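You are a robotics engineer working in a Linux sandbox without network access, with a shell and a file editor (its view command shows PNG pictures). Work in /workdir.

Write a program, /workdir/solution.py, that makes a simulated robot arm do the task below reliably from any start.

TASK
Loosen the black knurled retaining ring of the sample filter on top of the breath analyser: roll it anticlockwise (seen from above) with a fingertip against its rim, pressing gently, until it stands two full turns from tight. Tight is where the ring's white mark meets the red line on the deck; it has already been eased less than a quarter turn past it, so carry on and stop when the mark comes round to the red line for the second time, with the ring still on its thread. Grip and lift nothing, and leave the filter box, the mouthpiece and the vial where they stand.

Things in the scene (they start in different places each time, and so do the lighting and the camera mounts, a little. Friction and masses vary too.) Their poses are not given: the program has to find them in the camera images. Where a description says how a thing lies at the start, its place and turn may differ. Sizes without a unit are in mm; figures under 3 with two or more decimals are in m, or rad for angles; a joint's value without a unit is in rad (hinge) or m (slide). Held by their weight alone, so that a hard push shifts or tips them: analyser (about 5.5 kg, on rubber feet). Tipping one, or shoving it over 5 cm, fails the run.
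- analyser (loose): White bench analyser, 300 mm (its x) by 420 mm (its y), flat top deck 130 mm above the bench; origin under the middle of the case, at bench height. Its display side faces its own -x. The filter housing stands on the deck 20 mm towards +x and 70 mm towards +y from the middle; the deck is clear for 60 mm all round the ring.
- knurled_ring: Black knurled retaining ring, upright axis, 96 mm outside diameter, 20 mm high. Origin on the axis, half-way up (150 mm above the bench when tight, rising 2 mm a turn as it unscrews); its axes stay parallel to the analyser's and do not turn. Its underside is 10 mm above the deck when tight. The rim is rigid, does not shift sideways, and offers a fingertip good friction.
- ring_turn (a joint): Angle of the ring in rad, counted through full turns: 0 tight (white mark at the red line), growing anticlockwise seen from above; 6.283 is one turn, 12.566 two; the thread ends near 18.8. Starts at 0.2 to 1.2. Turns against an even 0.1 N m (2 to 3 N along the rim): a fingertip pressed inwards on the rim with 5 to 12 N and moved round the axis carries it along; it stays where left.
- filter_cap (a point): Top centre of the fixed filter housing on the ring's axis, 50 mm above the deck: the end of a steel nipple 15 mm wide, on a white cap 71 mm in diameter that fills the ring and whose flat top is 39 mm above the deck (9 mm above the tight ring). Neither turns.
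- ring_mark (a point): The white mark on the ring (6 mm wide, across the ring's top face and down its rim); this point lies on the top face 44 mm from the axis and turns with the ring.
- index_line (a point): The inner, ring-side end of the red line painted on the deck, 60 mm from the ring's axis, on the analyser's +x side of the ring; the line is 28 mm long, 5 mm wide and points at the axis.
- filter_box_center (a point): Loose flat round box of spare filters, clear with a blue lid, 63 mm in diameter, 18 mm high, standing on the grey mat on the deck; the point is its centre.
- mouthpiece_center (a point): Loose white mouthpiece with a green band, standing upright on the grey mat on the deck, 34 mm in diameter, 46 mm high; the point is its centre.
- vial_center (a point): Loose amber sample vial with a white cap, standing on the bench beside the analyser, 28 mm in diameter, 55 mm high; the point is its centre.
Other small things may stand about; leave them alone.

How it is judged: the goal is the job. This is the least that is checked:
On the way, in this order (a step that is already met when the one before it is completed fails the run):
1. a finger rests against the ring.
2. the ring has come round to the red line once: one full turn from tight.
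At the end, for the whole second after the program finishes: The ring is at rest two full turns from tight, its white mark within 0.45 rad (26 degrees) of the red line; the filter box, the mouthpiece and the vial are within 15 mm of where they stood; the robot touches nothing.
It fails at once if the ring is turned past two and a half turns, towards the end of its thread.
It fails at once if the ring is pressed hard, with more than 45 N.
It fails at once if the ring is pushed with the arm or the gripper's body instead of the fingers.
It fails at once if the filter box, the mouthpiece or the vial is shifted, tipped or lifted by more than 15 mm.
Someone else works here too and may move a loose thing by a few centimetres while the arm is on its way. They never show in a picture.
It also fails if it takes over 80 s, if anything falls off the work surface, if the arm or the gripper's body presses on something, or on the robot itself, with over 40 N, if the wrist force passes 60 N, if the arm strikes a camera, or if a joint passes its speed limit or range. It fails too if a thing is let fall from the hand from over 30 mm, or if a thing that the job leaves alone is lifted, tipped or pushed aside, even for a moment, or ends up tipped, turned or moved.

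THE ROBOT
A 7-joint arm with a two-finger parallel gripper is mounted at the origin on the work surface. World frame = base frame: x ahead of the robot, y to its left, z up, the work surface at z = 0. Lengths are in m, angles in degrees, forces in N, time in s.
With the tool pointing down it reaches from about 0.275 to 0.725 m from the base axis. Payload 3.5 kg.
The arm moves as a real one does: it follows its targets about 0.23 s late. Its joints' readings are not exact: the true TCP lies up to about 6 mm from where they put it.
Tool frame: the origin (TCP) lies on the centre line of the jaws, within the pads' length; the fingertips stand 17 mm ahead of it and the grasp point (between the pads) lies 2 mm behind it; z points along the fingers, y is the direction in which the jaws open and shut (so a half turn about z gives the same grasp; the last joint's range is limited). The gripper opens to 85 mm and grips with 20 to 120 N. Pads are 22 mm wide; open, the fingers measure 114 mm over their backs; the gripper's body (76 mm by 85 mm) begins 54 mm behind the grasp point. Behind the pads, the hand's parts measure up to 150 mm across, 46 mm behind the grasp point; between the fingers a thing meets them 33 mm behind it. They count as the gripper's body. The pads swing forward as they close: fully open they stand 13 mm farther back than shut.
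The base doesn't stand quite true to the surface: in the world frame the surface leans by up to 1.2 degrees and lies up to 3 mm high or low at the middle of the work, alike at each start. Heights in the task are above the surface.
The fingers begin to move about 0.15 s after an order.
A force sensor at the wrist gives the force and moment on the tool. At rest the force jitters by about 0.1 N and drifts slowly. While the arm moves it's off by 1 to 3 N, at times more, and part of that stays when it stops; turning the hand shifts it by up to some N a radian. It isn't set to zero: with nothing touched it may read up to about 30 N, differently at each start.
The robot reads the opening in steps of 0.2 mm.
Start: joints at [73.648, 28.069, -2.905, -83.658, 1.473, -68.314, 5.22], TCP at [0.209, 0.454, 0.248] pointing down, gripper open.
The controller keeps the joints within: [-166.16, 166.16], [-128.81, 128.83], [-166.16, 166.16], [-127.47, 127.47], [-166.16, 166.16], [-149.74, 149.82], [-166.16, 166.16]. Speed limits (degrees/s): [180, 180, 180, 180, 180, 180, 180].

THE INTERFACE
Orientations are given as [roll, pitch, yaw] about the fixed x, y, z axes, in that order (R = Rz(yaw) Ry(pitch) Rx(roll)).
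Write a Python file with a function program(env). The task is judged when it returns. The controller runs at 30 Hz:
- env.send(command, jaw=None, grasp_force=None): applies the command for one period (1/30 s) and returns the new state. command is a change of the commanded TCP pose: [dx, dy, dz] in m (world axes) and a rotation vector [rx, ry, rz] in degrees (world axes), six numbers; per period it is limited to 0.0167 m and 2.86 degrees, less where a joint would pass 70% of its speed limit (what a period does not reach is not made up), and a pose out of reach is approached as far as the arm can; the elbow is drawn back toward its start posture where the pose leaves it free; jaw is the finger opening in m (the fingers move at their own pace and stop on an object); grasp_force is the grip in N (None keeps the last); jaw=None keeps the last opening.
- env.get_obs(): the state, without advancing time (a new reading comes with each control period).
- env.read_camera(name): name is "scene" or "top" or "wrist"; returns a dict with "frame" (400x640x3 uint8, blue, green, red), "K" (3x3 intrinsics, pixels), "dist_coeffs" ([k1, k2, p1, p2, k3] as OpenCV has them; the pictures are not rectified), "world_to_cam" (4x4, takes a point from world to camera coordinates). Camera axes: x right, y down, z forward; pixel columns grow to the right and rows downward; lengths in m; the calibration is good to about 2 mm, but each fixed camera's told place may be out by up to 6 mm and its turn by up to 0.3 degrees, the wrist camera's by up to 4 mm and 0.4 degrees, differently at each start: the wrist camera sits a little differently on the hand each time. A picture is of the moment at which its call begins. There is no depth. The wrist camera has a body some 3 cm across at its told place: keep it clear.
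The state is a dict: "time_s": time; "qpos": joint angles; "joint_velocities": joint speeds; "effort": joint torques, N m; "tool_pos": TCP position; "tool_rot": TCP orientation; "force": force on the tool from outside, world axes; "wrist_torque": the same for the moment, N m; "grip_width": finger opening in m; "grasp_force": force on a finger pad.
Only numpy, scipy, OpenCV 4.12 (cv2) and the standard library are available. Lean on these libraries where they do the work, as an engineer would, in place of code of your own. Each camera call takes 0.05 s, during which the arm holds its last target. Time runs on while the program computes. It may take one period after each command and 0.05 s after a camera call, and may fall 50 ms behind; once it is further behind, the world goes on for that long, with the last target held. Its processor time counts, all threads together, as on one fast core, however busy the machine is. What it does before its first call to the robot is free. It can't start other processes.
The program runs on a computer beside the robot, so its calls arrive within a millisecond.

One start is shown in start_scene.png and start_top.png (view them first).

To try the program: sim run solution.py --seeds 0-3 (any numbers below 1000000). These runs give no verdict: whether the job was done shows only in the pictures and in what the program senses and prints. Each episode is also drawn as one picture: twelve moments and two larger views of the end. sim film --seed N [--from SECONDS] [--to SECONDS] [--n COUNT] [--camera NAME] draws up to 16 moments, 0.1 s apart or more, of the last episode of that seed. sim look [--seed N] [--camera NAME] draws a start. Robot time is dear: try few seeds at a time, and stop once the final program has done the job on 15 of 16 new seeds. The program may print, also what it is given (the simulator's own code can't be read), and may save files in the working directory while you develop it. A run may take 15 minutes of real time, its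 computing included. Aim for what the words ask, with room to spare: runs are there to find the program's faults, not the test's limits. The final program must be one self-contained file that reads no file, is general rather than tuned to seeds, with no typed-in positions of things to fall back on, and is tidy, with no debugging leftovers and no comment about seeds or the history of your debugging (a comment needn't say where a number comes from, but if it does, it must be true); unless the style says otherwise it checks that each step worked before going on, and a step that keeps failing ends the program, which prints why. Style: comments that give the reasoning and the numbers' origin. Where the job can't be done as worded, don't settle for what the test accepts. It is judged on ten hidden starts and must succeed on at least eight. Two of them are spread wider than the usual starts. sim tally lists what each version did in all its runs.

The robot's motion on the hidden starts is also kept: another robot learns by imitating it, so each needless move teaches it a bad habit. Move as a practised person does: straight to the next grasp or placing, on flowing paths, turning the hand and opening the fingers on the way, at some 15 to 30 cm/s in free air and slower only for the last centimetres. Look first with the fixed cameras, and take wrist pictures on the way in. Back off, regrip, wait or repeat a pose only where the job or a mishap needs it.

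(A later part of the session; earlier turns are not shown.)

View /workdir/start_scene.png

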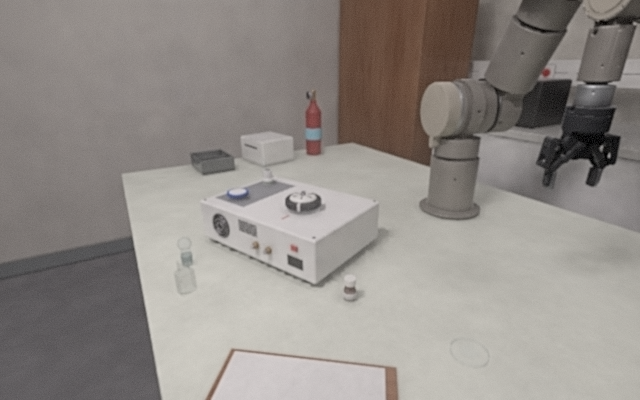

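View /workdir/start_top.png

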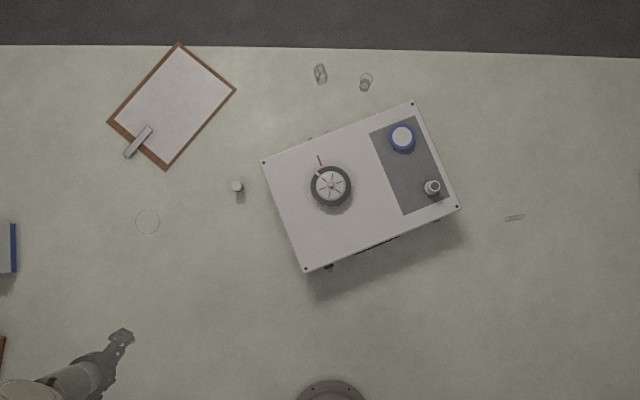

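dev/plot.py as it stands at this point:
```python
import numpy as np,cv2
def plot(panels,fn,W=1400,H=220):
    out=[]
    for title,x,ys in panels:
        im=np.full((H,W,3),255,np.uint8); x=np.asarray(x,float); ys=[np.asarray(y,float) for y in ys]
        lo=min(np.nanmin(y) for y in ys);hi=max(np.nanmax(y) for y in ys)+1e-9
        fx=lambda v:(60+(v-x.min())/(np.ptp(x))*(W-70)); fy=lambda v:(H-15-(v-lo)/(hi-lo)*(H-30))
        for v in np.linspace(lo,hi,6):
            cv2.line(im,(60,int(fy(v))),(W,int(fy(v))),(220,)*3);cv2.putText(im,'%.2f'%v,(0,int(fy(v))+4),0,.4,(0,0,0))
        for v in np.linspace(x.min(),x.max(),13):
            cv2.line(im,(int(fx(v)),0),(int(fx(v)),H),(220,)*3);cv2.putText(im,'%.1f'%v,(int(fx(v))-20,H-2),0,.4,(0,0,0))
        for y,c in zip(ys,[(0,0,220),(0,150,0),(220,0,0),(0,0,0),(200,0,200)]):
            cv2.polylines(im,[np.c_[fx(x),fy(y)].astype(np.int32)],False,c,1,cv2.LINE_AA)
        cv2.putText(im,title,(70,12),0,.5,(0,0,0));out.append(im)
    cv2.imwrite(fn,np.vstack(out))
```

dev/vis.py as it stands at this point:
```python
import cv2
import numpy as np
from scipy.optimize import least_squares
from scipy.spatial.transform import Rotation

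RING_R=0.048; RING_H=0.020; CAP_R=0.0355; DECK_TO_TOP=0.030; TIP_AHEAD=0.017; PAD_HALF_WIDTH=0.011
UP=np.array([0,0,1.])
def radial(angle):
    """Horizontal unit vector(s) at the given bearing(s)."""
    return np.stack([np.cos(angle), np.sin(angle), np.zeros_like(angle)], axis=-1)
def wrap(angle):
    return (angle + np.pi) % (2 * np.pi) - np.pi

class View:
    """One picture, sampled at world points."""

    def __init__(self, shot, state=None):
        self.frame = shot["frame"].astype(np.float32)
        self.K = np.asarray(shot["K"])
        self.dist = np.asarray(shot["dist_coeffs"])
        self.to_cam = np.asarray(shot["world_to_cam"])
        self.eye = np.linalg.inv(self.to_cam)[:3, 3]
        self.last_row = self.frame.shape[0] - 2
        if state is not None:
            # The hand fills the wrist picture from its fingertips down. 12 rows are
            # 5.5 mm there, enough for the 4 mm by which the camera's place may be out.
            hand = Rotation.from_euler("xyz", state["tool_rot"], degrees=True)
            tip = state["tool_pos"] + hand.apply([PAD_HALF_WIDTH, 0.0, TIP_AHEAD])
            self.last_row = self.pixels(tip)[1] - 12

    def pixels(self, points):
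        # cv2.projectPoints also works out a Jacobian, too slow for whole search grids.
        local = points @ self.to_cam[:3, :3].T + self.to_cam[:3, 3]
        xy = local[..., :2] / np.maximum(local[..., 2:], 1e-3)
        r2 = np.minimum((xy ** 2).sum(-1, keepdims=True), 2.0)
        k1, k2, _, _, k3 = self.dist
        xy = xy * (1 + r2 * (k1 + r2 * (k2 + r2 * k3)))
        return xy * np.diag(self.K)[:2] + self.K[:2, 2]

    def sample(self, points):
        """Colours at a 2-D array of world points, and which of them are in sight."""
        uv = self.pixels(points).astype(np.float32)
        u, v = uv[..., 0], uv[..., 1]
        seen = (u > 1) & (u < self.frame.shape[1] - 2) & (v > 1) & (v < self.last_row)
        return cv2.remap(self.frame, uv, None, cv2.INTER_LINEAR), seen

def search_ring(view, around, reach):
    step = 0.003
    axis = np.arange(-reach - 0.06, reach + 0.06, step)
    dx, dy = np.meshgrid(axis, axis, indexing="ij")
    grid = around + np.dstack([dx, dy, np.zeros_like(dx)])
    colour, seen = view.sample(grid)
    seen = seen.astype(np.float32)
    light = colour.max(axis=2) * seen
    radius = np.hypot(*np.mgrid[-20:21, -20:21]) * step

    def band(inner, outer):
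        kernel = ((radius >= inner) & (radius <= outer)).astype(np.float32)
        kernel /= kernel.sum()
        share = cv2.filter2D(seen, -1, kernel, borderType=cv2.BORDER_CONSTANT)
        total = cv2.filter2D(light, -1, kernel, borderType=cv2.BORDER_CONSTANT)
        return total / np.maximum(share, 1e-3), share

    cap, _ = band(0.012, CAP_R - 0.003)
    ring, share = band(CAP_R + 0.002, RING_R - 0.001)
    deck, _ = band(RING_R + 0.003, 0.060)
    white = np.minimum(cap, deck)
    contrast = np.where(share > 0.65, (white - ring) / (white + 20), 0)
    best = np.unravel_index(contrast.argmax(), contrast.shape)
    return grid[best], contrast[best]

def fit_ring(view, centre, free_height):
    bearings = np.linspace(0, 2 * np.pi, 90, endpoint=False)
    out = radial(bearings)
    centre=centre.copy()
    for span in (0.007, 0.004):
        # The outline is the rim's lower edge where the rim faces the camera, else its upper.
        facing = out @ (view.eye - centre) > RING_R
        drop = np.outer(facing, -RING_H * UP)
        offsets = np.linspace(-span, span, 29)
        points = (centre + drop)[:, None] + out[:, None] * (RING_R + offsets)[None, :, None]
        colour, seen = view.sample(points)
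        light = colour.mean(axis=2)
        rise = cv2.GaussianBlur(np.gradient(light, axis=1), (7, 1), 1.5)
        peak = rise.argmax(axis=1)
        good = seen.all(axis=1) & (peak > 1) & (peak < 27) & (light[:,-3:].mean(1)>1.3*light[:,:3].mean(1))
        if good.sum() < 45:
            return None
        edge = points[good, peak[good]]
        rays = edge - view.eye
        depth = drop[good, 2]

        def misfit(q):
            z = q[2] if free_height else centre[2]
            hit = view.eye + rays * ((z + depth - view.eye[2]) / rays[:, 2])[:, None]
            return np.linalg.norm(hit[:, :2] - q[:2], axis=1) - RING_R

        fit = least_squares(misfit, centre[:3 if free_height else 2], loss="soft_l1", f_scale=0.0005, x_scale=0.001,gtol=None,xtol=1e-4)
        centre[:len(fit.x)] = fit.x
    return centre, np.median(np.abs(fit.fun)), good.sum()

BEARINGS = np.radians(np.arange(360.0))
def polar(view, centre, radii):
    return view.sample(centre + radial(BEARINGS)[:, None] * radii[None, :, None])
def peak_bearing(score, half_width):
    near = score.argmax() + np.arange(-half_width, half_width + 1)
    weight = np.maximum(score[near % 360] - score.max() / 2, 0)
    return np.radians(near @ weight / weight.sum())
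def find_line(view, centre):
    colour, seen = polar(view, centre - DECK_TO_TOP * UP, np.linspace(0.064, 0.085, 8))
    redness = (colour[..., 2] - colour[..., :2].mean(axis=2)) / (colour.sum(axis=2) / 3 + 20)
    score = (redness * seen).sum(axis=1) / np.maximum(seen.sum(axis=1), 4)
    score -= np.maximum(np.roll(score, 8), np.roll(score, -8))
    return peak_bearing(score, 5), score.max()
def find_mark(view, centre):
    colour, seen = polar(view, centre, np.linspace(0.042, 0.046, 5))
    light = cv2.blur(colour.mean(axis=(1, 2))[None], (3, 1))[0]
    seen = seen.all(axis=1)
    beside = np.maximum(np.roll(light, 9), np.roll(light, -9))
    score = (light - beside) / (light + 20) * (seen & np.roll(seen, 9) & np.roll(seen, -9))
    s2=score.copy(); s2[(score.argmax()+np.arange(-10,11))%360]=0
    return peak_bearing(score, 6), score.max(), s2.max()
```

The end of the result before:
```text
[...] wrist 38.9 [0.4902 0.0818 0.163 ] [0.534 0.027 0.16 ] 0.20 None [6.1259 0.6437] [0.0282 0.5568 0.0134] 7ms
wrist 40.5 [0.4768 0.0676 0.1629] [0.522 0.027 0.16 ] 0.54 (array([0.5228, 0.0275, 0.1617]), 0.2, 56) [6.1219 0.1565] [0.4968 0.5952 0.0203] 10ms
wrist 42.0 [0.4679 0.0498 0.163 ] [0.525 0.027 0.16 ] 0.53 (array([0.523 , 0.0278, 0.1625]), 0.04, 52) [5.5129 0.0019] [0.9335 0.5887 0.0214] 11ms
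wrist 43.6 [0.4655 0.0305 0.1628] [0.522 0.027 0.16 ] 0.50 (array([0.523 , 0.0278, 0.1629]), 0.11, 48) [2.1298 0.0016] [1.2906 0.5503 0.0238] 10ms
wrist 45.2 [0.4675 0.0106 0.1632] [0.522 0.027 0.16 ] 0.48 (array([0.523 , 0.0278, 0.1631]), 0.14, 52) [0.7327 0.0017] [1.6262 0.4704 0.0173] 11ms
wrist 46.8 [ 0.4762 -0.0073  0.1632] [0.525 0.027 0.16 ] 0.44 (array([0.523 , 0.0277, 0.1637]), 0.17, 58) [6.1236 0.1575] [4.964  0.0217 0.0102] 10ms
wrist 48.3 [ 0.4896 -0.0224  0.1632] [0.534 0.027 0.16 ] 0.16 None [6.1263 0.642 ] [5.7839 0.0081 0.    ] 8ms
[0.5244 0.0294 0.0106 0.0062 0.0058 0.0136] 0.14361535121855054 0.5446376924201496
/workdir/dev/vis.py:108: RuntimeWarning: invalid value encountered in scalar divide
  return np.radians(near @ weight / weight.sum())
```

```bash
cd /workdir; cat > solution.py <<'E'
"""Loosen the analyser's knurled ring to two full turns from tight.

The shut fingers, pointing down, are one fingertip. It is set against the rim and led
round the ring's axis in a single unbroken stroke. The hand keeps its heading, so no
joint winds up and the fingertip rolls on the rim: the ring goes as far as the fingertip
travels, two turns in about one and a half laps.

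The top camera finds the ring; the wrist camera corrects that on the way in and then
follows the white mark; the wrist's force sensor keeps the press gentle.
Lengths are in m and angles in rad.
"""
import cv2
import numpy as np
from scipy.interpolate import BPoly
from scipy.optimize import least_squares
from scipy.spatial.transform import Rotation

# The ring, from the task's description.
RING_R = 0.048
RING_H = 0.020
CAP_R = 0.0355
TOP_Z = 0.160                       # the tight ring's top face above the bench
DECK_TO_TOP = 0.030
RISE = 0.002 / (2 * np.pi)          # the thread's rise per rad
GOAL = 4 * np.pi

# The robot, from the task's description.
PERIOD = 1 / 30
LAG = 0.23
TIP_AHEAD = 0.017
PAD_HALF_WIDTH = 0.011
# The shut fingertip's cross-section is a cross: pads, and the narrower links behind them.
# Half sizes along tool x and y, fitted to a recorded lap of the rim (0.14 mm rms).
FINGERTIP = ((0.0106, 0.0062), (0.0058, 0.0136))

# Tips 16 mm below the top face are 14 mm above the deck: either margin is over three
# times the 4 mm by which the wrist camera's place may be out.
OVERLAP = 0.016
GAP = 0.007                         # the fast approach ends this far from the rim
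HOVER = 0.085                       # travel height above rolling: tips 50 mm over the nipple
# Where the stroke starts, as a bearing from the red line. The hand heads along that line,
# so the stroke ends at 245 to 290 degrees, where the wrist camera sees mark and line.
START_BEARING = np.radians(95)

TRAVEL_SPEED = 0.26
TOUCH_SPEED = 0.012                 # the arm's lag then lets the target run only 3 mm on
ROLL_SPEED = 0.055
PRESS = 8.5                         # N, the middle of the 5 to 12 N that carry the ring
STIFFNESS = 4000.0                  # N/m, measured by pressing on the rim
OVERLOAD = 25.0                     # N; give way well before the ring's limit of 45 N
TOLERANCE = 0.2                     # accepted at the last look; the task allows 0.45
ATTEMPTS = 3
DEADLINE = 72.0                     # s; leaves time to draw back within the 80 s

UP = np.array([0.0, 0.0, 1.0])
DEGREES = np.radians(np.arange(360.0))


class Mishap(Exception):
    """A step did not work; the message says why."""


def radial(bearing):
    """Horizontal unit vector(s) at the given bearing(s)."""
    return np.stack([np.cos(bearing), np.sin(bearing), np.zeros_like(bearing)], axis=-1)


def bearing_of(vector):
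    return np.arctan2(vector[1], vector[0])


def wrap(angle):
    return (angle + np.pi) % (2 * np.pi) - np.pi


def shorten(vector, limit):
    return vector * min(1.0, limit / max(np.linalg.norm(vector), 1e-12))


# ---------------------------------------------------------------- pictures

class View:
    """One picture, looked up by world points. `state` is given for the wrist camera."""

    def __init__(self, shot, state=None):
        self.frame = shot["frame"].astype(np.float32)
        self.K = np.asarray(shot["K"])
        self.dist = np.asarray(shot["dist_coeffs"])
        self.to_cam = np.asarray(shot["world_to_cam"])
        self.eye = np.linalg.inv(self.to_cam)[:3, 3]
        self.tip = None
        if state is not None:
            hand = Rotation.from_euler("xyz", state["tool_rot"], degrees=True)
            self.tip = self.pixels(state["tool_pos"] + hand.apply([PAD_HALF_WIDTH, 0, TIP_AHEAD]))

    def pixels(self, points):
        # Written out because cv2.projectPoints also computes a Jacobian, which whole search
        # grids have no time for. These lenses have radial distortion only.
        local = points @ self.to_cam[:3, :3].T + self.to_cam[:3, 3]
        xy = local[..., :2] / np.maximum(local[..., 2:], 1e-3)
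        r2 = np.minimum((xy ** 2).sum(axis=-1, keepdims=True), 2.0)
        k1, k2, _, _, k3 = self.dist
        return xy * (1 + r2 * (k1 + r2 * (k2 + r2 * k3))) * np.diag(self.K)[:2] + self.K[:2, 2]

    def sample(self, points):
        """Colours at a 2-D array of world points, and which of them are in sight."""
        uv = self.pixels(points).astype(np.float32)
        u, v = uv[..., 0], uv[..., 1]
        rows, cols = self.frame.shape[:2]
        seen = (u > 1) & (u < cols - 2) & (v > 1) & (v < rows - 2)
        if self.tip is not None:
            # The shut hand's outline in pixels from its tip, read off a wrist picture
            # and widened by some 12 pixels for the play in the camera's mount.
            outline = np.interp(abs(u - self.tip[0]), [45, 55, 100, 340], [-12, 32, 32, 138])
            seen &= v < self.tip[1] + outline
        return cv2.remap(self.frame, uv, None, cv2.INTER_LINEAR), seen

    def polar(self, centre, radii):
        """Samples on level circles: a row for each degree, a column for each radius."""
        return self.sample(centre + radial(DEGREES)[:, None] * radii[None, :, None])


def search_ring(view, around, reach):
    """Rough centre of the top face: a dark band between the white cap and the white deck."""
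    step = 0.003
    axis = np.arange(-reach - 0.06, reach + 0.06, step)
    dx, dy = np.meshgrid(axis, axis, indexing="ij")
    grid = around + np.dstack([dx, dy, np.zeros_like(dx)])
    colour, seen = view.sample(grid)
    seen = seen.astype(np.float32)
    light = colour.max(axis=2) * seen       # by its brightest channel the blue lid is not dark
    radius = np.hypot(*np.mgrid[-20:21, -20:21]) * step

    def band(inner, outer):
        """Mean brightness of an annulus about each grid point, and the share of it in sight."""
        kernel = ((radius >= inner) & (radius <= outer)).astype(np.float32)
        kernel /= kernel.sum()
        share = cv2.filter2D(seen, -1, kernel, borderType=cv2.BORDER_CONSTANT)
        total = cv2.filter2D(light, -1, kernel, borderType=cv2.BORDER_CONSTANT)
        return total / np.maximum(share, 1e-3), share

    cap, _ = band(0.012, CAP_R - 0.003)
    ring, share = band(CAP_R + 0.002, RING_R - 0.001)
    deck, _ = band(RING_R + 0.003, 0.060)
    white = np.minimum(cap, deck)
    contrast = np.where(share > 0.5, (white - ring) / (white + 20), 0)
    best = np.unravel_index(contrast.argmax(), contrast.shape)
    # In trial pictures the ring scored about 0.5, anything else 0.2 at most.
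    return grid[best] if contrast[best] > 0.25 else None


def fit_ring(view, centre, with_height):
    """Refine the centre on the ring's outline; its known size gives the height too."""
    out = radial(DEGREES[::4])
    centre = centre.copy()
    for span in (0.007, 0.004):
        # The outline is the rim's lower edge where the rim faces the camera, else its upper.
        drop = np.where(out @ (view.eye - centre) > RING_R, RING_H, 0.0)
        radii = RING_R + np.linspace(-span, span, 29)
        points = (centre - np.outer(drop, UP))[:, None] + out[:, None] * radii[None, :, None]
        colour, seen = view.sample(points)
        light = colour.mean(axis=2)
        edge = cv2.GaussianBlur(np.gradient(light, axis=1), (7, 1), 1.5).argmax(axis=1)
        good = (seen.all(axis=1) & (edge > 1) & (edge < len(radii) - 2)
                & (light[:, -3:].mean(axis=1) > 1.3 * light[:, :3].mean(axis=1)))
        if good.mean() < 0.45:
            return None
        rays = points[good, edge[good]] - view.eye
        # Height and place can only be told apart on well over half of the outline.
        unknowns = 3 if with_height and good.mean() > 0.6 else 2

        def misfit(guess):
            z = (guess[2] if unknowns == 3 else centre[2]) - drop[good]
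            hits = view.eye + rays * ((z - view.eye[2]) / rays[:, 2])[:, None]
            return np.linalg.norm(hits[:, :2] - guess[:2], axis=1) - RING_R

        fit = least_squares(misfit, centre[:unknowns], loss="soft_l1", f_scale=0.0005,
                            x_scale=0.001, gtol=None, xtol=1e-4)
        centre[:unknowns] = fit.x
    # Good fits miss by 0.1 to 0.5 mm; lean, base and arm errors add up to some 15 mm of height.
    if np.median(abs(fit.fun)) > 0.001 or abs(centre[2] - TOP_Z) > 0.022:
        return None
    return centre, unknowns == 3


def peak_bearing(score, threshold):
    """Bearing of the middle of the highest peak in a score per degree, if high enough."""
    if score.max() < threshold:
        return None
    near = score.argmax() + np.arange(-6, 7)
    return np.radians(np.average(near, weights=np.maximum(score[near % 360] - score.max() / 2, 0)))


def find_line(view, centre):
    """Bearing of the red line, which runs on the deck from 60 to 88 mm out."""
    colour, seen = view.polar(centre - DECK_TO_TOP * UP, np.linspace(0.064, 0.085, 8))
    redness = (colour[..., 2] - colour[..., :2].mean(axis=2)) / (colour.mean(axis=2) + 20)
    score = (redness * seen).sum(axis=1) / np.maximum(seen.sum(axis=1), 4)
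    score -= np.maximum(np.roll(score, 8), np.roll(score, -8))
    # The line scores about 0.2 from the top camera and 0.5 from the wrist, bare deck nothing.
    return peak_bearing(score, 0.07)


def find_mark(view, centre):
    """Bearing of the white mark: 8 degrees wide, with black ring on both sides."""
    # Only the top face's outer part is read, because the taller cap hides the inner part.
    colour, seen = view.polar(centre, np.linspace(0.042, 0.046, 5))
    light, seen = colour.mean(axis=(1, 2)), seen.all(axis=1)
    beside = np.maximum(np.roll(light, 9), np.roll(light, -9))
    score = (light - beside) / (light + 20) * (seen & np.roll(seen, 9) & np.roll(seen, -9))
    # The mark scores 0.3 to 0.65, the rest of the ring under 0.1.
    return peak_bearing(score, 0.22)


class Ring:
    """What is known of the ring. `mark` and `line` are world bearings, `mark` unwrapped."""

    def __init__(self, env):
        for _ in range(ATTEMPTS):
            view = View(env.read_camera("top"))
            # The search covers all that the arm can reach ahead of it.
            rough = search_ring(view, np.array([0.5, 0.0, TOP_Z]), 0.35)
            fit = None if rough is None else fit_ring(view, rough, with_height=False)
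            if fit is None:
                continue
            self.centre = fit[0]
            line, mark = find_line(view, self.centre), find_mark(view, self.centre)
            if line is not None and mark is not None:
                self.line = wrap(line)
                self.mark = self.line + wrap(mark - line)   # under a quarter turn from tight
                self.height_known = False
                return
        raise Mishap("the top camera does not show the ring with its mark and the red line")

    @property
    def turn(self):
        return self.mark - self.line

    def advance(self, angle):
        self.mark += angle
        self.centre[2] += RISE * angle

    def locate(self, view):
        """Find the ring afresh in a wrist picture, as the analyser may have been moved."""
        rough = search_ring(view, self.centre, 0.09)
        fit = None if rough is None else fit_ring(view, rough, with_height=True)
        if fit is None:
            return False
        self.centre = fit[0]
        self.height_known |= fit[1]
        self.read(view)
        return True

    def read(self, view):
        """Correct the count by a wrist picture; returns whether the mark was in sight."""
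        line, mark = find_line(view, self.centre), find_mark(view, self.centre)
        if line is not None:
            self.line += wrap(line - self.line)
        if mark is not None:
            # Slip can leave the ring behind the count but cannot put it ahead, so the
            # reading is placed between 3/4 turn behind and 1/4 turn ahead.
            self.advance(wrap(mark - self.mark + np.pi / 2) - np.pi / 2)
        return mark is not None


# ---------------------------------------------------------------- the arm

class Arm:
    """Absolute targets on top of the controller's increments, and a zeroed force."""

    def __init__(self, env):
        self.env = env
        self.state = env.get_obs()
        self.target = self.pos
        self.heading = np.radians(self.state["tool_rot"][2])
        self.dt = PERIOD                    # time since the last command, pictures included
        self.sent = self.pos                # the sum of all increments so far
        self.sent_heading = self.heading
        self.history = [(self.time, *self.sent)]
        self.offset = np.zeros(3)           # where the arm reads itself, less `sent`
        self.zero = np.array(self.state["force"])
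        self.last_picture = -np.inf

    @property
    def time(self):
        return self.state["time_s"]

    @property
    def pos(self):
        return np.array(self.state["tool_pos"])

    @property
    def push(self):
        return self.state["force"] - self.zero

    @property
    def touching(self):
        # The pads read exactly nothing in free air; the wrist covers every other contact.
        return self.state["grasp_force"] > 0.3 or np.linalg.norm(self.push) > 7.0

    def move(self, target, free=True):
        """Command one period towards `target`; `free` says that nothing should be touched."""
        before = self.time
        self.target = target
        # Steps stay well under the controller's limits, beyond which it would lose a part.
        step = shorten(target - self.offset - self.sent, 0.012)
        turn = np.clip(self.heading - self.sent_heading, -0.04, 0.04)
        self.sent = self.sent + step
        self.sent_heading += turn
        self.state = self.env.send([*step, 0.0, 0.0, np.degrees(turn)], jaw=0.0, grasp_force=40)
        self.dt = min(self.time - before, 0.12)
        self.history = self.history[-30:] + [(self.time, *self.sent)]
        if free and not self.touching:
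            self.zero += 0.15 * self.push
            # The arm starts some mm off its commanded pose. Each axis of that offset is
            # learnt while it moves little, for only then does the exact lag not matter.
            times, *axes = np.transpose(self.history)
            due, earlier = np.transpose(
                [np.interp(self.time - np.array([1, 2]) * LAG, times, axis) for axis in axes])
            still = 1 / (1 + ((self.sent - earlier) / 0.012) ** 2)
            self.offset += 0.1 * still * (self.pos - due - self.offset)

    def picture_due(self, interval):
        return self.time - self.last_picture >= interval

    def look(self):
        self.last_picture = self.time
        return View(self.env.read_camera("wrist"), self.state)


class Path:
    """A Bezier curve, walked by its parameter `u` from 0 to 1."""

    def __init__(self, *controls):
        self.curve = BPoly(np.array(controls)[:, None, :], [0, 1])
        self.us = np.linspace(0, 1, 101)
        pieces = np.linalg.norm(np.diff(self.curve(self.us), axis=0), axis=1)
        self.lengths = np.r_[0, np.cumsum(pieces)]

    def between(self, u0, u1):
        return np.diff(np.interp([u0, u1], self.us, self.lengths))[0]

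    def after(self, u, distance):
        return np.interp(self.between(0, u) + distance, self.lengths, self.us)


def contact_radius(bearing):
    """TCP's distance from the axis with the fingertip on the rim, by bearing from the heading."""
    c, s = abs(np.cos(bearing)), abs(np.sin(bearing))
    radii = []
    for x, y in FINGERTIP:
        if s * (RING_R + x) < c * y:        # on the face across x
            radii.append((RING_R + x) / c)
        elif c * (RING_R + y) < s * x:      # on the face across y
            radii.append((RING_R + y) / s)
        else:                               # on the corner
            radii.append(x * c + y * s + np.sqrt(RING_R ** 2 - (x * s - y * c) ** 2))
    return max(radii)


# ---------------------------------------------------------------- the steps

def approach(arm, ring):
    """One sweep to just outside the rim, turning the hand and taking pictures on the way."""
    start, began, first_heading = arm.target, arm.time, arm.heading
    # Beyond 110 degrees either way the last joint would come near its stops.
    heading = np.clip(ring.line, -np.radians(110), np.radians(110))
    turn_time = max(1.5, abs(heading - first_heading) / np.radians(50))
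    cruise = np.clip(np.linalg.norm((ring.centre - start)[:2]) / turn_time, 0.1, TRAVEL_SPEED)
    out = radial(heading + START_BEARING)
    aim = ring.centre.copy()
    u, speed, last_fix = 0.0, 0.0, -np.inf
    gate = 0.62                             # here the tips are still above the nipple
    while u < 1:
        if arm.time > began + turn_time + 6:
            raise Mishap("the wrist camera does not find the ring")
        aim += shorten((ring.centre - aim) * min(1, arm.dt / 0.15), 0.12 * arm.dt)
        goal = aim + out * (contact_radius(START_BEARING) + GAP) + (TIP_AHEAD - OVERLAP) * UP
        # Level over everything on the deck, then down on the side from which the wrist
        # camera sees the ring best, ending on a course for the rim.
        beside = goal + 0.012 * out
        above = beside + HOVER * UP - 0.025 * radial(heading)
        path = Path(start, above, above, beside, goal)

        limit = min(cruise, np.sqrt(TOUCH_SPEED ** 2 + 2 * 0.2 * path.between(u, 1)))
        adrift = np.linalg.norm(ring.centre - aim) > 0.005
        if u <= gate + 0.02 and (adrift or not ring.height_known or last_fix < began):
            limit = min(limit, np.sqrt(2 * 0.8 * max(path.between(u, gate), 0)))
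        elif adrift:
            limit = 0.0
        speed = min(speed + 0.5 * arm.dt, limit)
        u = path.after(u, speed * arm.dt)
        share = min(1, (arm.time - began) / turn_time)
        arm.heading = first_heading + (heading - first_heading) * share ** 2 * (3 - 2 * share)
        arm.move(path.curve(u))

        if u > gate and arm.touching:
            if arm.pos[2] > goal[2] + 0.006:
                raise Mishap("the fingers met something on the way down")
            return
        # From further off than 0.25 m the ring is outside the wrist camera's picture.
        if np.linalg.norm((ring.centre - arm.pos)[:2]) < 0.25 and arm.picture_due(0.25):
            if ring.locate(arm.look()):
                last_fix = arm.time


def touch(arm, ring):
    """Move in slowly until the fingertip rests on the rim."""
    while not arm.touching:
        outward = (arm.target - ring.centre) * [1, 1, 0]
        radius = np.linalg.norm(outward)
        # 12 mm is more than the camera's error and the arm's lag together.
        if radius < contact_radius(bearing_of(outward) - arm.heading) - 0.012:
            raise Mishap("the rim is not where the wrist camera saw it")
        arm.move(arm.target - outward / radius * TOUCH_SPEED * PERIOD)


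class Orbit:
    """The fingertip's track as it is felt: a Kalman filter for its centre and radius error.

    The contact is far stiffer than the arm, so while the fingertip presses, the arm's
    reading lies on the track. This removes the few mm that the camera leaves, which
    would otherwise swing the press by more than 10 N in each lap.
    """

    def __init__(self, centre):
        self.estimate = np.array([centre[0], centre[1], 0.0])
        self.cov = np.diag([0.003, 0.003, 0.0005]) ** 2

    def bearing(self, point):
        return bearing_of(point[:2] - self.estimate[:2])

    def point(self, bearing, heading, depth=0.0):
        radius = contact_radius(bearing - heading) + self.estimate[2] - depth
        return np.r_[self.estimate[:2], 0.0] + radius * radial(bearing)

    def feel(self, point, heading):
        bearing = self.bearing(point)
        out = radial(bearing)
        slope = out + UP                    # of the radius, by centre x, y and radius error
        self.cov += np.eye(3) * 0.00003 ** 2
        gain = self.cov @ slope / (slope @ self.cov @ slope + 0.0008 ** 2)
        self.estimate += gain * ((point - self.point(bearing, heading)) @ out)
        self.cov -= np.outer(gain, slope @ self.cov)


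def roll(arm, ring):
    """Lead the fingertip round the rim until the count reaches two turns."""
    orbit = Orbit(ring.centre)
    orbit.feel(arm.pos, arm.heading)
    bearing = felt_bearing = orbit.bearing(arm.pos)
    height = arm.target[2] - ring.centre[2]
    depth = PRESS / STIFFNESS               # how far inside the track the target runs
    speed, give = 0.0, 0.0
    last_press = arm.time
    # Allow for the ring following at half the pace before calling it stuck.
    timeout = min(DEADLINE, arm.time + 4 + 2 * abs(GOAL - ring.turn) * RING_R / ROLL_SPEED)
    while True:
        # The fingertip's outline is not round, so the contact normal is that of the track.
        ends = [orbit.point(felt_bearing + side, arm.heading) for side in (-0.02, 0.02)]
        along = (ends[1] - ends[0]) / 0.04
        per_rad = np.linalg.norm(along)
        press = arm.push @ np.cross(along / per_rad, UP)

        if np.linalg.norm(arm.push) > OVERLOAD:
            raise Mishap("too much force on the fingertip")
        if arm.time - last_press > 2.5:
            raise Mishap("the fingertip lost the rim")
        if arm.time > timeout:
            raise Mishap("the ring does not follow the fingertip")

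        # Between pictures the ring is counted as rolling without slip.
        moved = wrap(orbit.bearing(arm.pos) - felt_bearing)
        felt_bearing += moved
        if arm.touching:
            last_press = arm.time
            ring.advance(moved * per_rad / RING_R)
            orbit.feel(arm.pos, arm.heading)
        if arm.picture_due(0.6):
            ring.read(arm.look())

        # The way left for the target, which runs ahead of the arm.
        left = (GOAL - ring.turn) * RING_R - (bearing - felt_bearing) * per_rad
        if abs(left) < 0.0007 and abs(speed) < 0.02:
            return
        # Slow down for the goal, and whenever the press is too light to carry the ring.
        wanted = min(ROLL_SPEED * np.clip(press / 4.0, 0.2, 1), np.sqrt(2 * 0.05 * abs(left)))
        speed += np.clip(np.sign(left) * wanted - speed, -0.1 * arm.dt, 0.1 * arm.dt)
        bearing += speed * arm.dt / per_rad

        # A loop gain of 2 per second is well damped with the arm's lag.
        depth = np.clip(depth + 2.0 * (PRESS - press) / STIFFNESS * arm.dt, -0.002, 0.007)
        # Yielding up and down keeps the friction for turning; the ring may lean by 1 mm.
        give = np.clip(give + 0.0002 * arm.push[2] * arm.dt, -0.003, 0.003)
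        level = (ring.centre[2] + height + give) * UP
        arm.move(orbit.point(bearing, arm.heading, depth) + level, free=False)


def withdraw(arm, ring):
    """Straight off the rim, so as not to drag it, and up to travel height in one curve."""
    start = arm.target
    out = radial(bearing_of(start - ring.centre))
    clear = start + 0.02 * out
    # Ending a little behind the heading brings the ring's far side into the wrist picture.
    end = np.r_[clear[:2], ring.centre[2] + HOVER] - 0.02 * radial(arm.heading)
    path = Path(start, clear, clear, end)
    u, speed = 0.0, 0.0
    while u < 1:
        speed = min(speed + 0.4 * arm.dt, 0.2, np.sqrt(2 * 0.4 * path.between(u, 1)) + 0.005)
        u = path.after(u, speed * arm.dt)
        arm.move(path.curve(u), free=False)
    for _ in range(round(LAG / PERIOD)):
        arm.move(end)


def confirm(arm, ring):
    """With the fingertip off the ring, see that the mark stands at the line."""
    if not any(ring.read(arm.look()) for _ in range(3)):
        raise Mishap("the mark is not in sight at the end")
    if abs(ring.turn - GOAL) > TOLERANCE:
        raise Mishap(f"the ring stopped {ring.turn - GOAL:+.2f} rad from the goal")


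def program(env):
    try:
        ring = Ring(env)
    except Mishap as why:
        print(f"Stopped: {why}.")
        return
    arm = Arm(env)
    for _ in range(ATTEMPTS):
        try:
            try:
                approach(arm, ring)
                touch(arm, ring)
                roll(arm, ring)
            finally:
                withdraw(arm, ring)
            confirm(arm, ring)
            print(f"Done: the ring stands {ring.turn / (2 * np.pi):.3f} turns from tight.")
            return
        except Mishap as why:
            print(f"At {arm.time:.1f} s: {why}.")
        if arm.time > DEADLINE - 10:        # too little time to go in again
            break
    print(f"Stopped with the ring about {ring.turn / (2 * np.pi):.2f} turns from tight.")
E
cat > dev/wrap.py <<'E'

_program=program
def program(env):
    import pickle,os
    log=[];pics=[];ev=[];g=globals();cur={'tag':'','arm':None,'ring':None}
    class E:
        def get_obs(s): return env.get_obs()
        def send(s,*a,**k):
            o=env.send(*a,**k);A=cur['arm'];R=cur['ring']
            log.append((cur['tag'],o,A.target.copy(),A.zero.copy(),A.offset.copy(),R.centre.copy(),R.turn,np.array(a[0])));return o
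        def read_camera(s,n):
            o=env.get_obs();r=env.read_camera(n);pics.append((n,o,r));return r
    for n in ('approach','touch','roll','withdraw','confirm'):
        def mk(f,n):
            def w(a,r):
                cur.update(tag=n,arm=a,ring=r);ev.append((n,a.time,r.turn,r.centre.copy()));return f(a,r)
            return w
        g[n]=mk(g[n],n)
    rd=Ring.read;inn=[];loc=[];lc=Ring.locate
    def read(s,v):
        t=s.turn;ok=rd(s,v);inn.append((cur['tag'],cur['arm'].time,ok,s.turn-t,s.turn));return ok
    def locate(s,v):
        ok=lc(s,v);loc.append((cur['arm'].time,ok,s.centre.copy()));return ok
    Ring.read=read;Ring.locate=locate
    try: _program(E())
    finally:
        i=0
        while True:
            try: f=open('/workdir/dev/log_%d.pkl'%i,'xb');break
            except FileExistsError: i+=1
        pickle.dump((log,pics,ev,inn,loc),f);print('log',i)
        print(' '.join('%s@%.1f'%e[:2] for e in ev),'turn0 %.2f'%ev[0][2],'top',np.round(ev[0][3],3))
        print('fixes',' '.join('%.1f:%s'%(t,np.round((c-ev[0][3])*1e3).astype(int) if ok else '-') for t,ok,c in loc))
        L=[l for l in log if l[0]=='roll'][20:]
        if L:
            p=np.array([2*l[1]['grasp_force'] for l in L]);F=np.array([l[1]['force']-l[3] for l in L])
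            print('pad press pct0/5/50/95/100',np.percentile(p,[0,5,50,95,100]).round(1),'|Fxy|',np.percentile(np.hypot(F[:,0],F[:,1]),[0,5,50,95,100]).round(1),'fz %.1f..%.1f'%(F[:,2].min(),F[:,2].max()))
            d=[x[3] for x in inn if x[0]=='roll'];print('innov sum %.2f max %.2f'%(sum(d),np.abs(d).max()),'last',np.round([x[3] for x in inn[-4:]],3))
E
cat > dev/mk.sh <<'E'
cat /workdir/solution.py /workdir/dev/wrap.py > /workdir/dev/logged.py
E
sh dev/mk.sh; sim run dev/logged.py --seeds 1
```

```text
seed 1: ran (20.2 s)
  peaks (forces smoothed over 0.04 s; joint_speed as a share of its limit): {'wrist_N': 14.18, 'joint_speed': 0.18}
  printed:
    At 14.2 s: the mark is not in sight at the end.
    Done: the ring stands 1.993 turns from tight.
    log 0
    approach@0.1 touch@2.4 roll@3.3 withdraw@13.0 confirm@14.2 approach@14.2 touch@16.4 roll@17.5 withdraw@17.7 confirm@18.9 turn0 0.62 top [0.49  0.133 0.16 ]
    fixes 1.2:- 1.5:[ 6 -5  0] 1.7:[ 7 -7  0] 2.0:[ 7 -8 -1] 2.2:[ 7 -9 -1] 14.4:[ 8 -8  4] 14.7:[ 8 -8  4] 14.9:[ 8 -8  4] 15.2:[ 7 -8  4] 15.4:[ 7 -7  4] 15.7:[ 7 -8  3] 15.9:[ 7 -8  3] 16.2:[ 7 -8  3] 16.4:[ 7 -8  3]
    pad press pct0/5/50/95/100 [ 3.6  5.6  8.2 11.8 12.4] |Fxy| [ 4.1  6.2  8.7 12.  13.1] fz -7.1..3.6
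    innov sum 1.53 max 1.23 last [-0.004 -0.003  0.005  0.005]
seed 1 drawn, picture: /workdir/pics/film_4_1.png
1 run
```

```bash
cd /workdir; cat > dev/an.py <<'E'
import pickle,sys,numpy as np,cv2
sys.path.insert(0,'dev');from plot import *
log,pics,ev,inn,loc=pickle.load(open('dev/log_%s.pkl'%sys.argv[1],'rb'))
for x in inn: print(x[0],'%.1f %d %.3f %.2f'%x[1:])
t=np.array([l[1]['time_s'] for l in log]);p=np.array([l[1]['tool_pos'] for l in log]);F=np.array([l[1]['force']-l[3] for l in log])
v=np.linalg.norm(np.diff(p,axis=0),axis=1)/np.diff(t)
plot([('Fxy, 2pad, Fz',t,[np.hypot(F[:,0],F[:,1]),[2*l[1]['grasp_force'] for l in log],F[:,2]]),('speed',t[1:],[v]),('z',t,[p[:,2]*1e3,[l[2][2]*1e3 for l in log]]),('offset',t,np.array([l[4] for l in log]).T*1e3),('turn',t,[[l[6] for l in log]]),('yaw',t,[[l[1]['tool_rot'][2] for l in log]])],'m.png')
ims=[]
for n,o,s in pics:
    im=cv2.resize(s['frame'],None,fx=.45,fy=.45,interpolation=cv2.INTER_AREA);cv2.putText(im,'%.1f'%o['time_s'],(3,15),0,.5,(0,255,255));ims.append(im)
while len(ims)%6: ims.append(ims[0]*0)
cv2.imwrite('m2.png',np.vstack([np.hstack(ims[i:i+6]) for i in range(0,len(ims),6)]))
E
python3 dev/an.py 0
```

View /workdir/m.png

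View /workdir/m2.png

```text
approach 1.5 1 -0.044 0.57
approach 1.7 1 0.013 0.59
approach 2.0 1 0.002 0.59
approach 2.2 1 0.011 0.60
roll 3.3 1 0.010 0.61
roll 3.9 1 -0.029 0.77
roll 4.5 1 0.058 1.49
roll 5.2 1 -0.005 2.19
roll 5.8 1 0.000 2.87
roll 6.4 0 -0.011 3.57
roll 7.0 0 -0.001 4.28
roll 7.6 0 -0.000 4.95
roll 8.2 0 0.000 5.67
roll 8.8 0 0.000 6.37
roll 9.5 0 -0.001 7.08
roll 10.1 0 -0.000 7.79
roll 10.7 0 0.000 8.51
roll 11.3 1 1.227 10.46
roll 11.9 1 0.237 11.41
roll 12.6 1 0.040 12.13
confirm 14.2 0 0.000 12.48
confirm 14.2 0 0.000 12.48
confirm 14.2 0 0.000 12.48
approach 14.4 0 0.000 12.48
approach 14.7 0 0.000 12.48
approach 14.9 1 0.064 12.54
approach 15.2 1 0.002 12.54
approach 15.4 1 -0.011 12.53
approach 15.7 1 -0.007 12.53
approach 15.9 1 -0.005 12.52
approach 16.2 1 -0.004 12.52
approach 16.4 1 -0.003 12.51
roll 17.5 1 0.005 12.52
confirm 18.9 1 0.005 12.52
```

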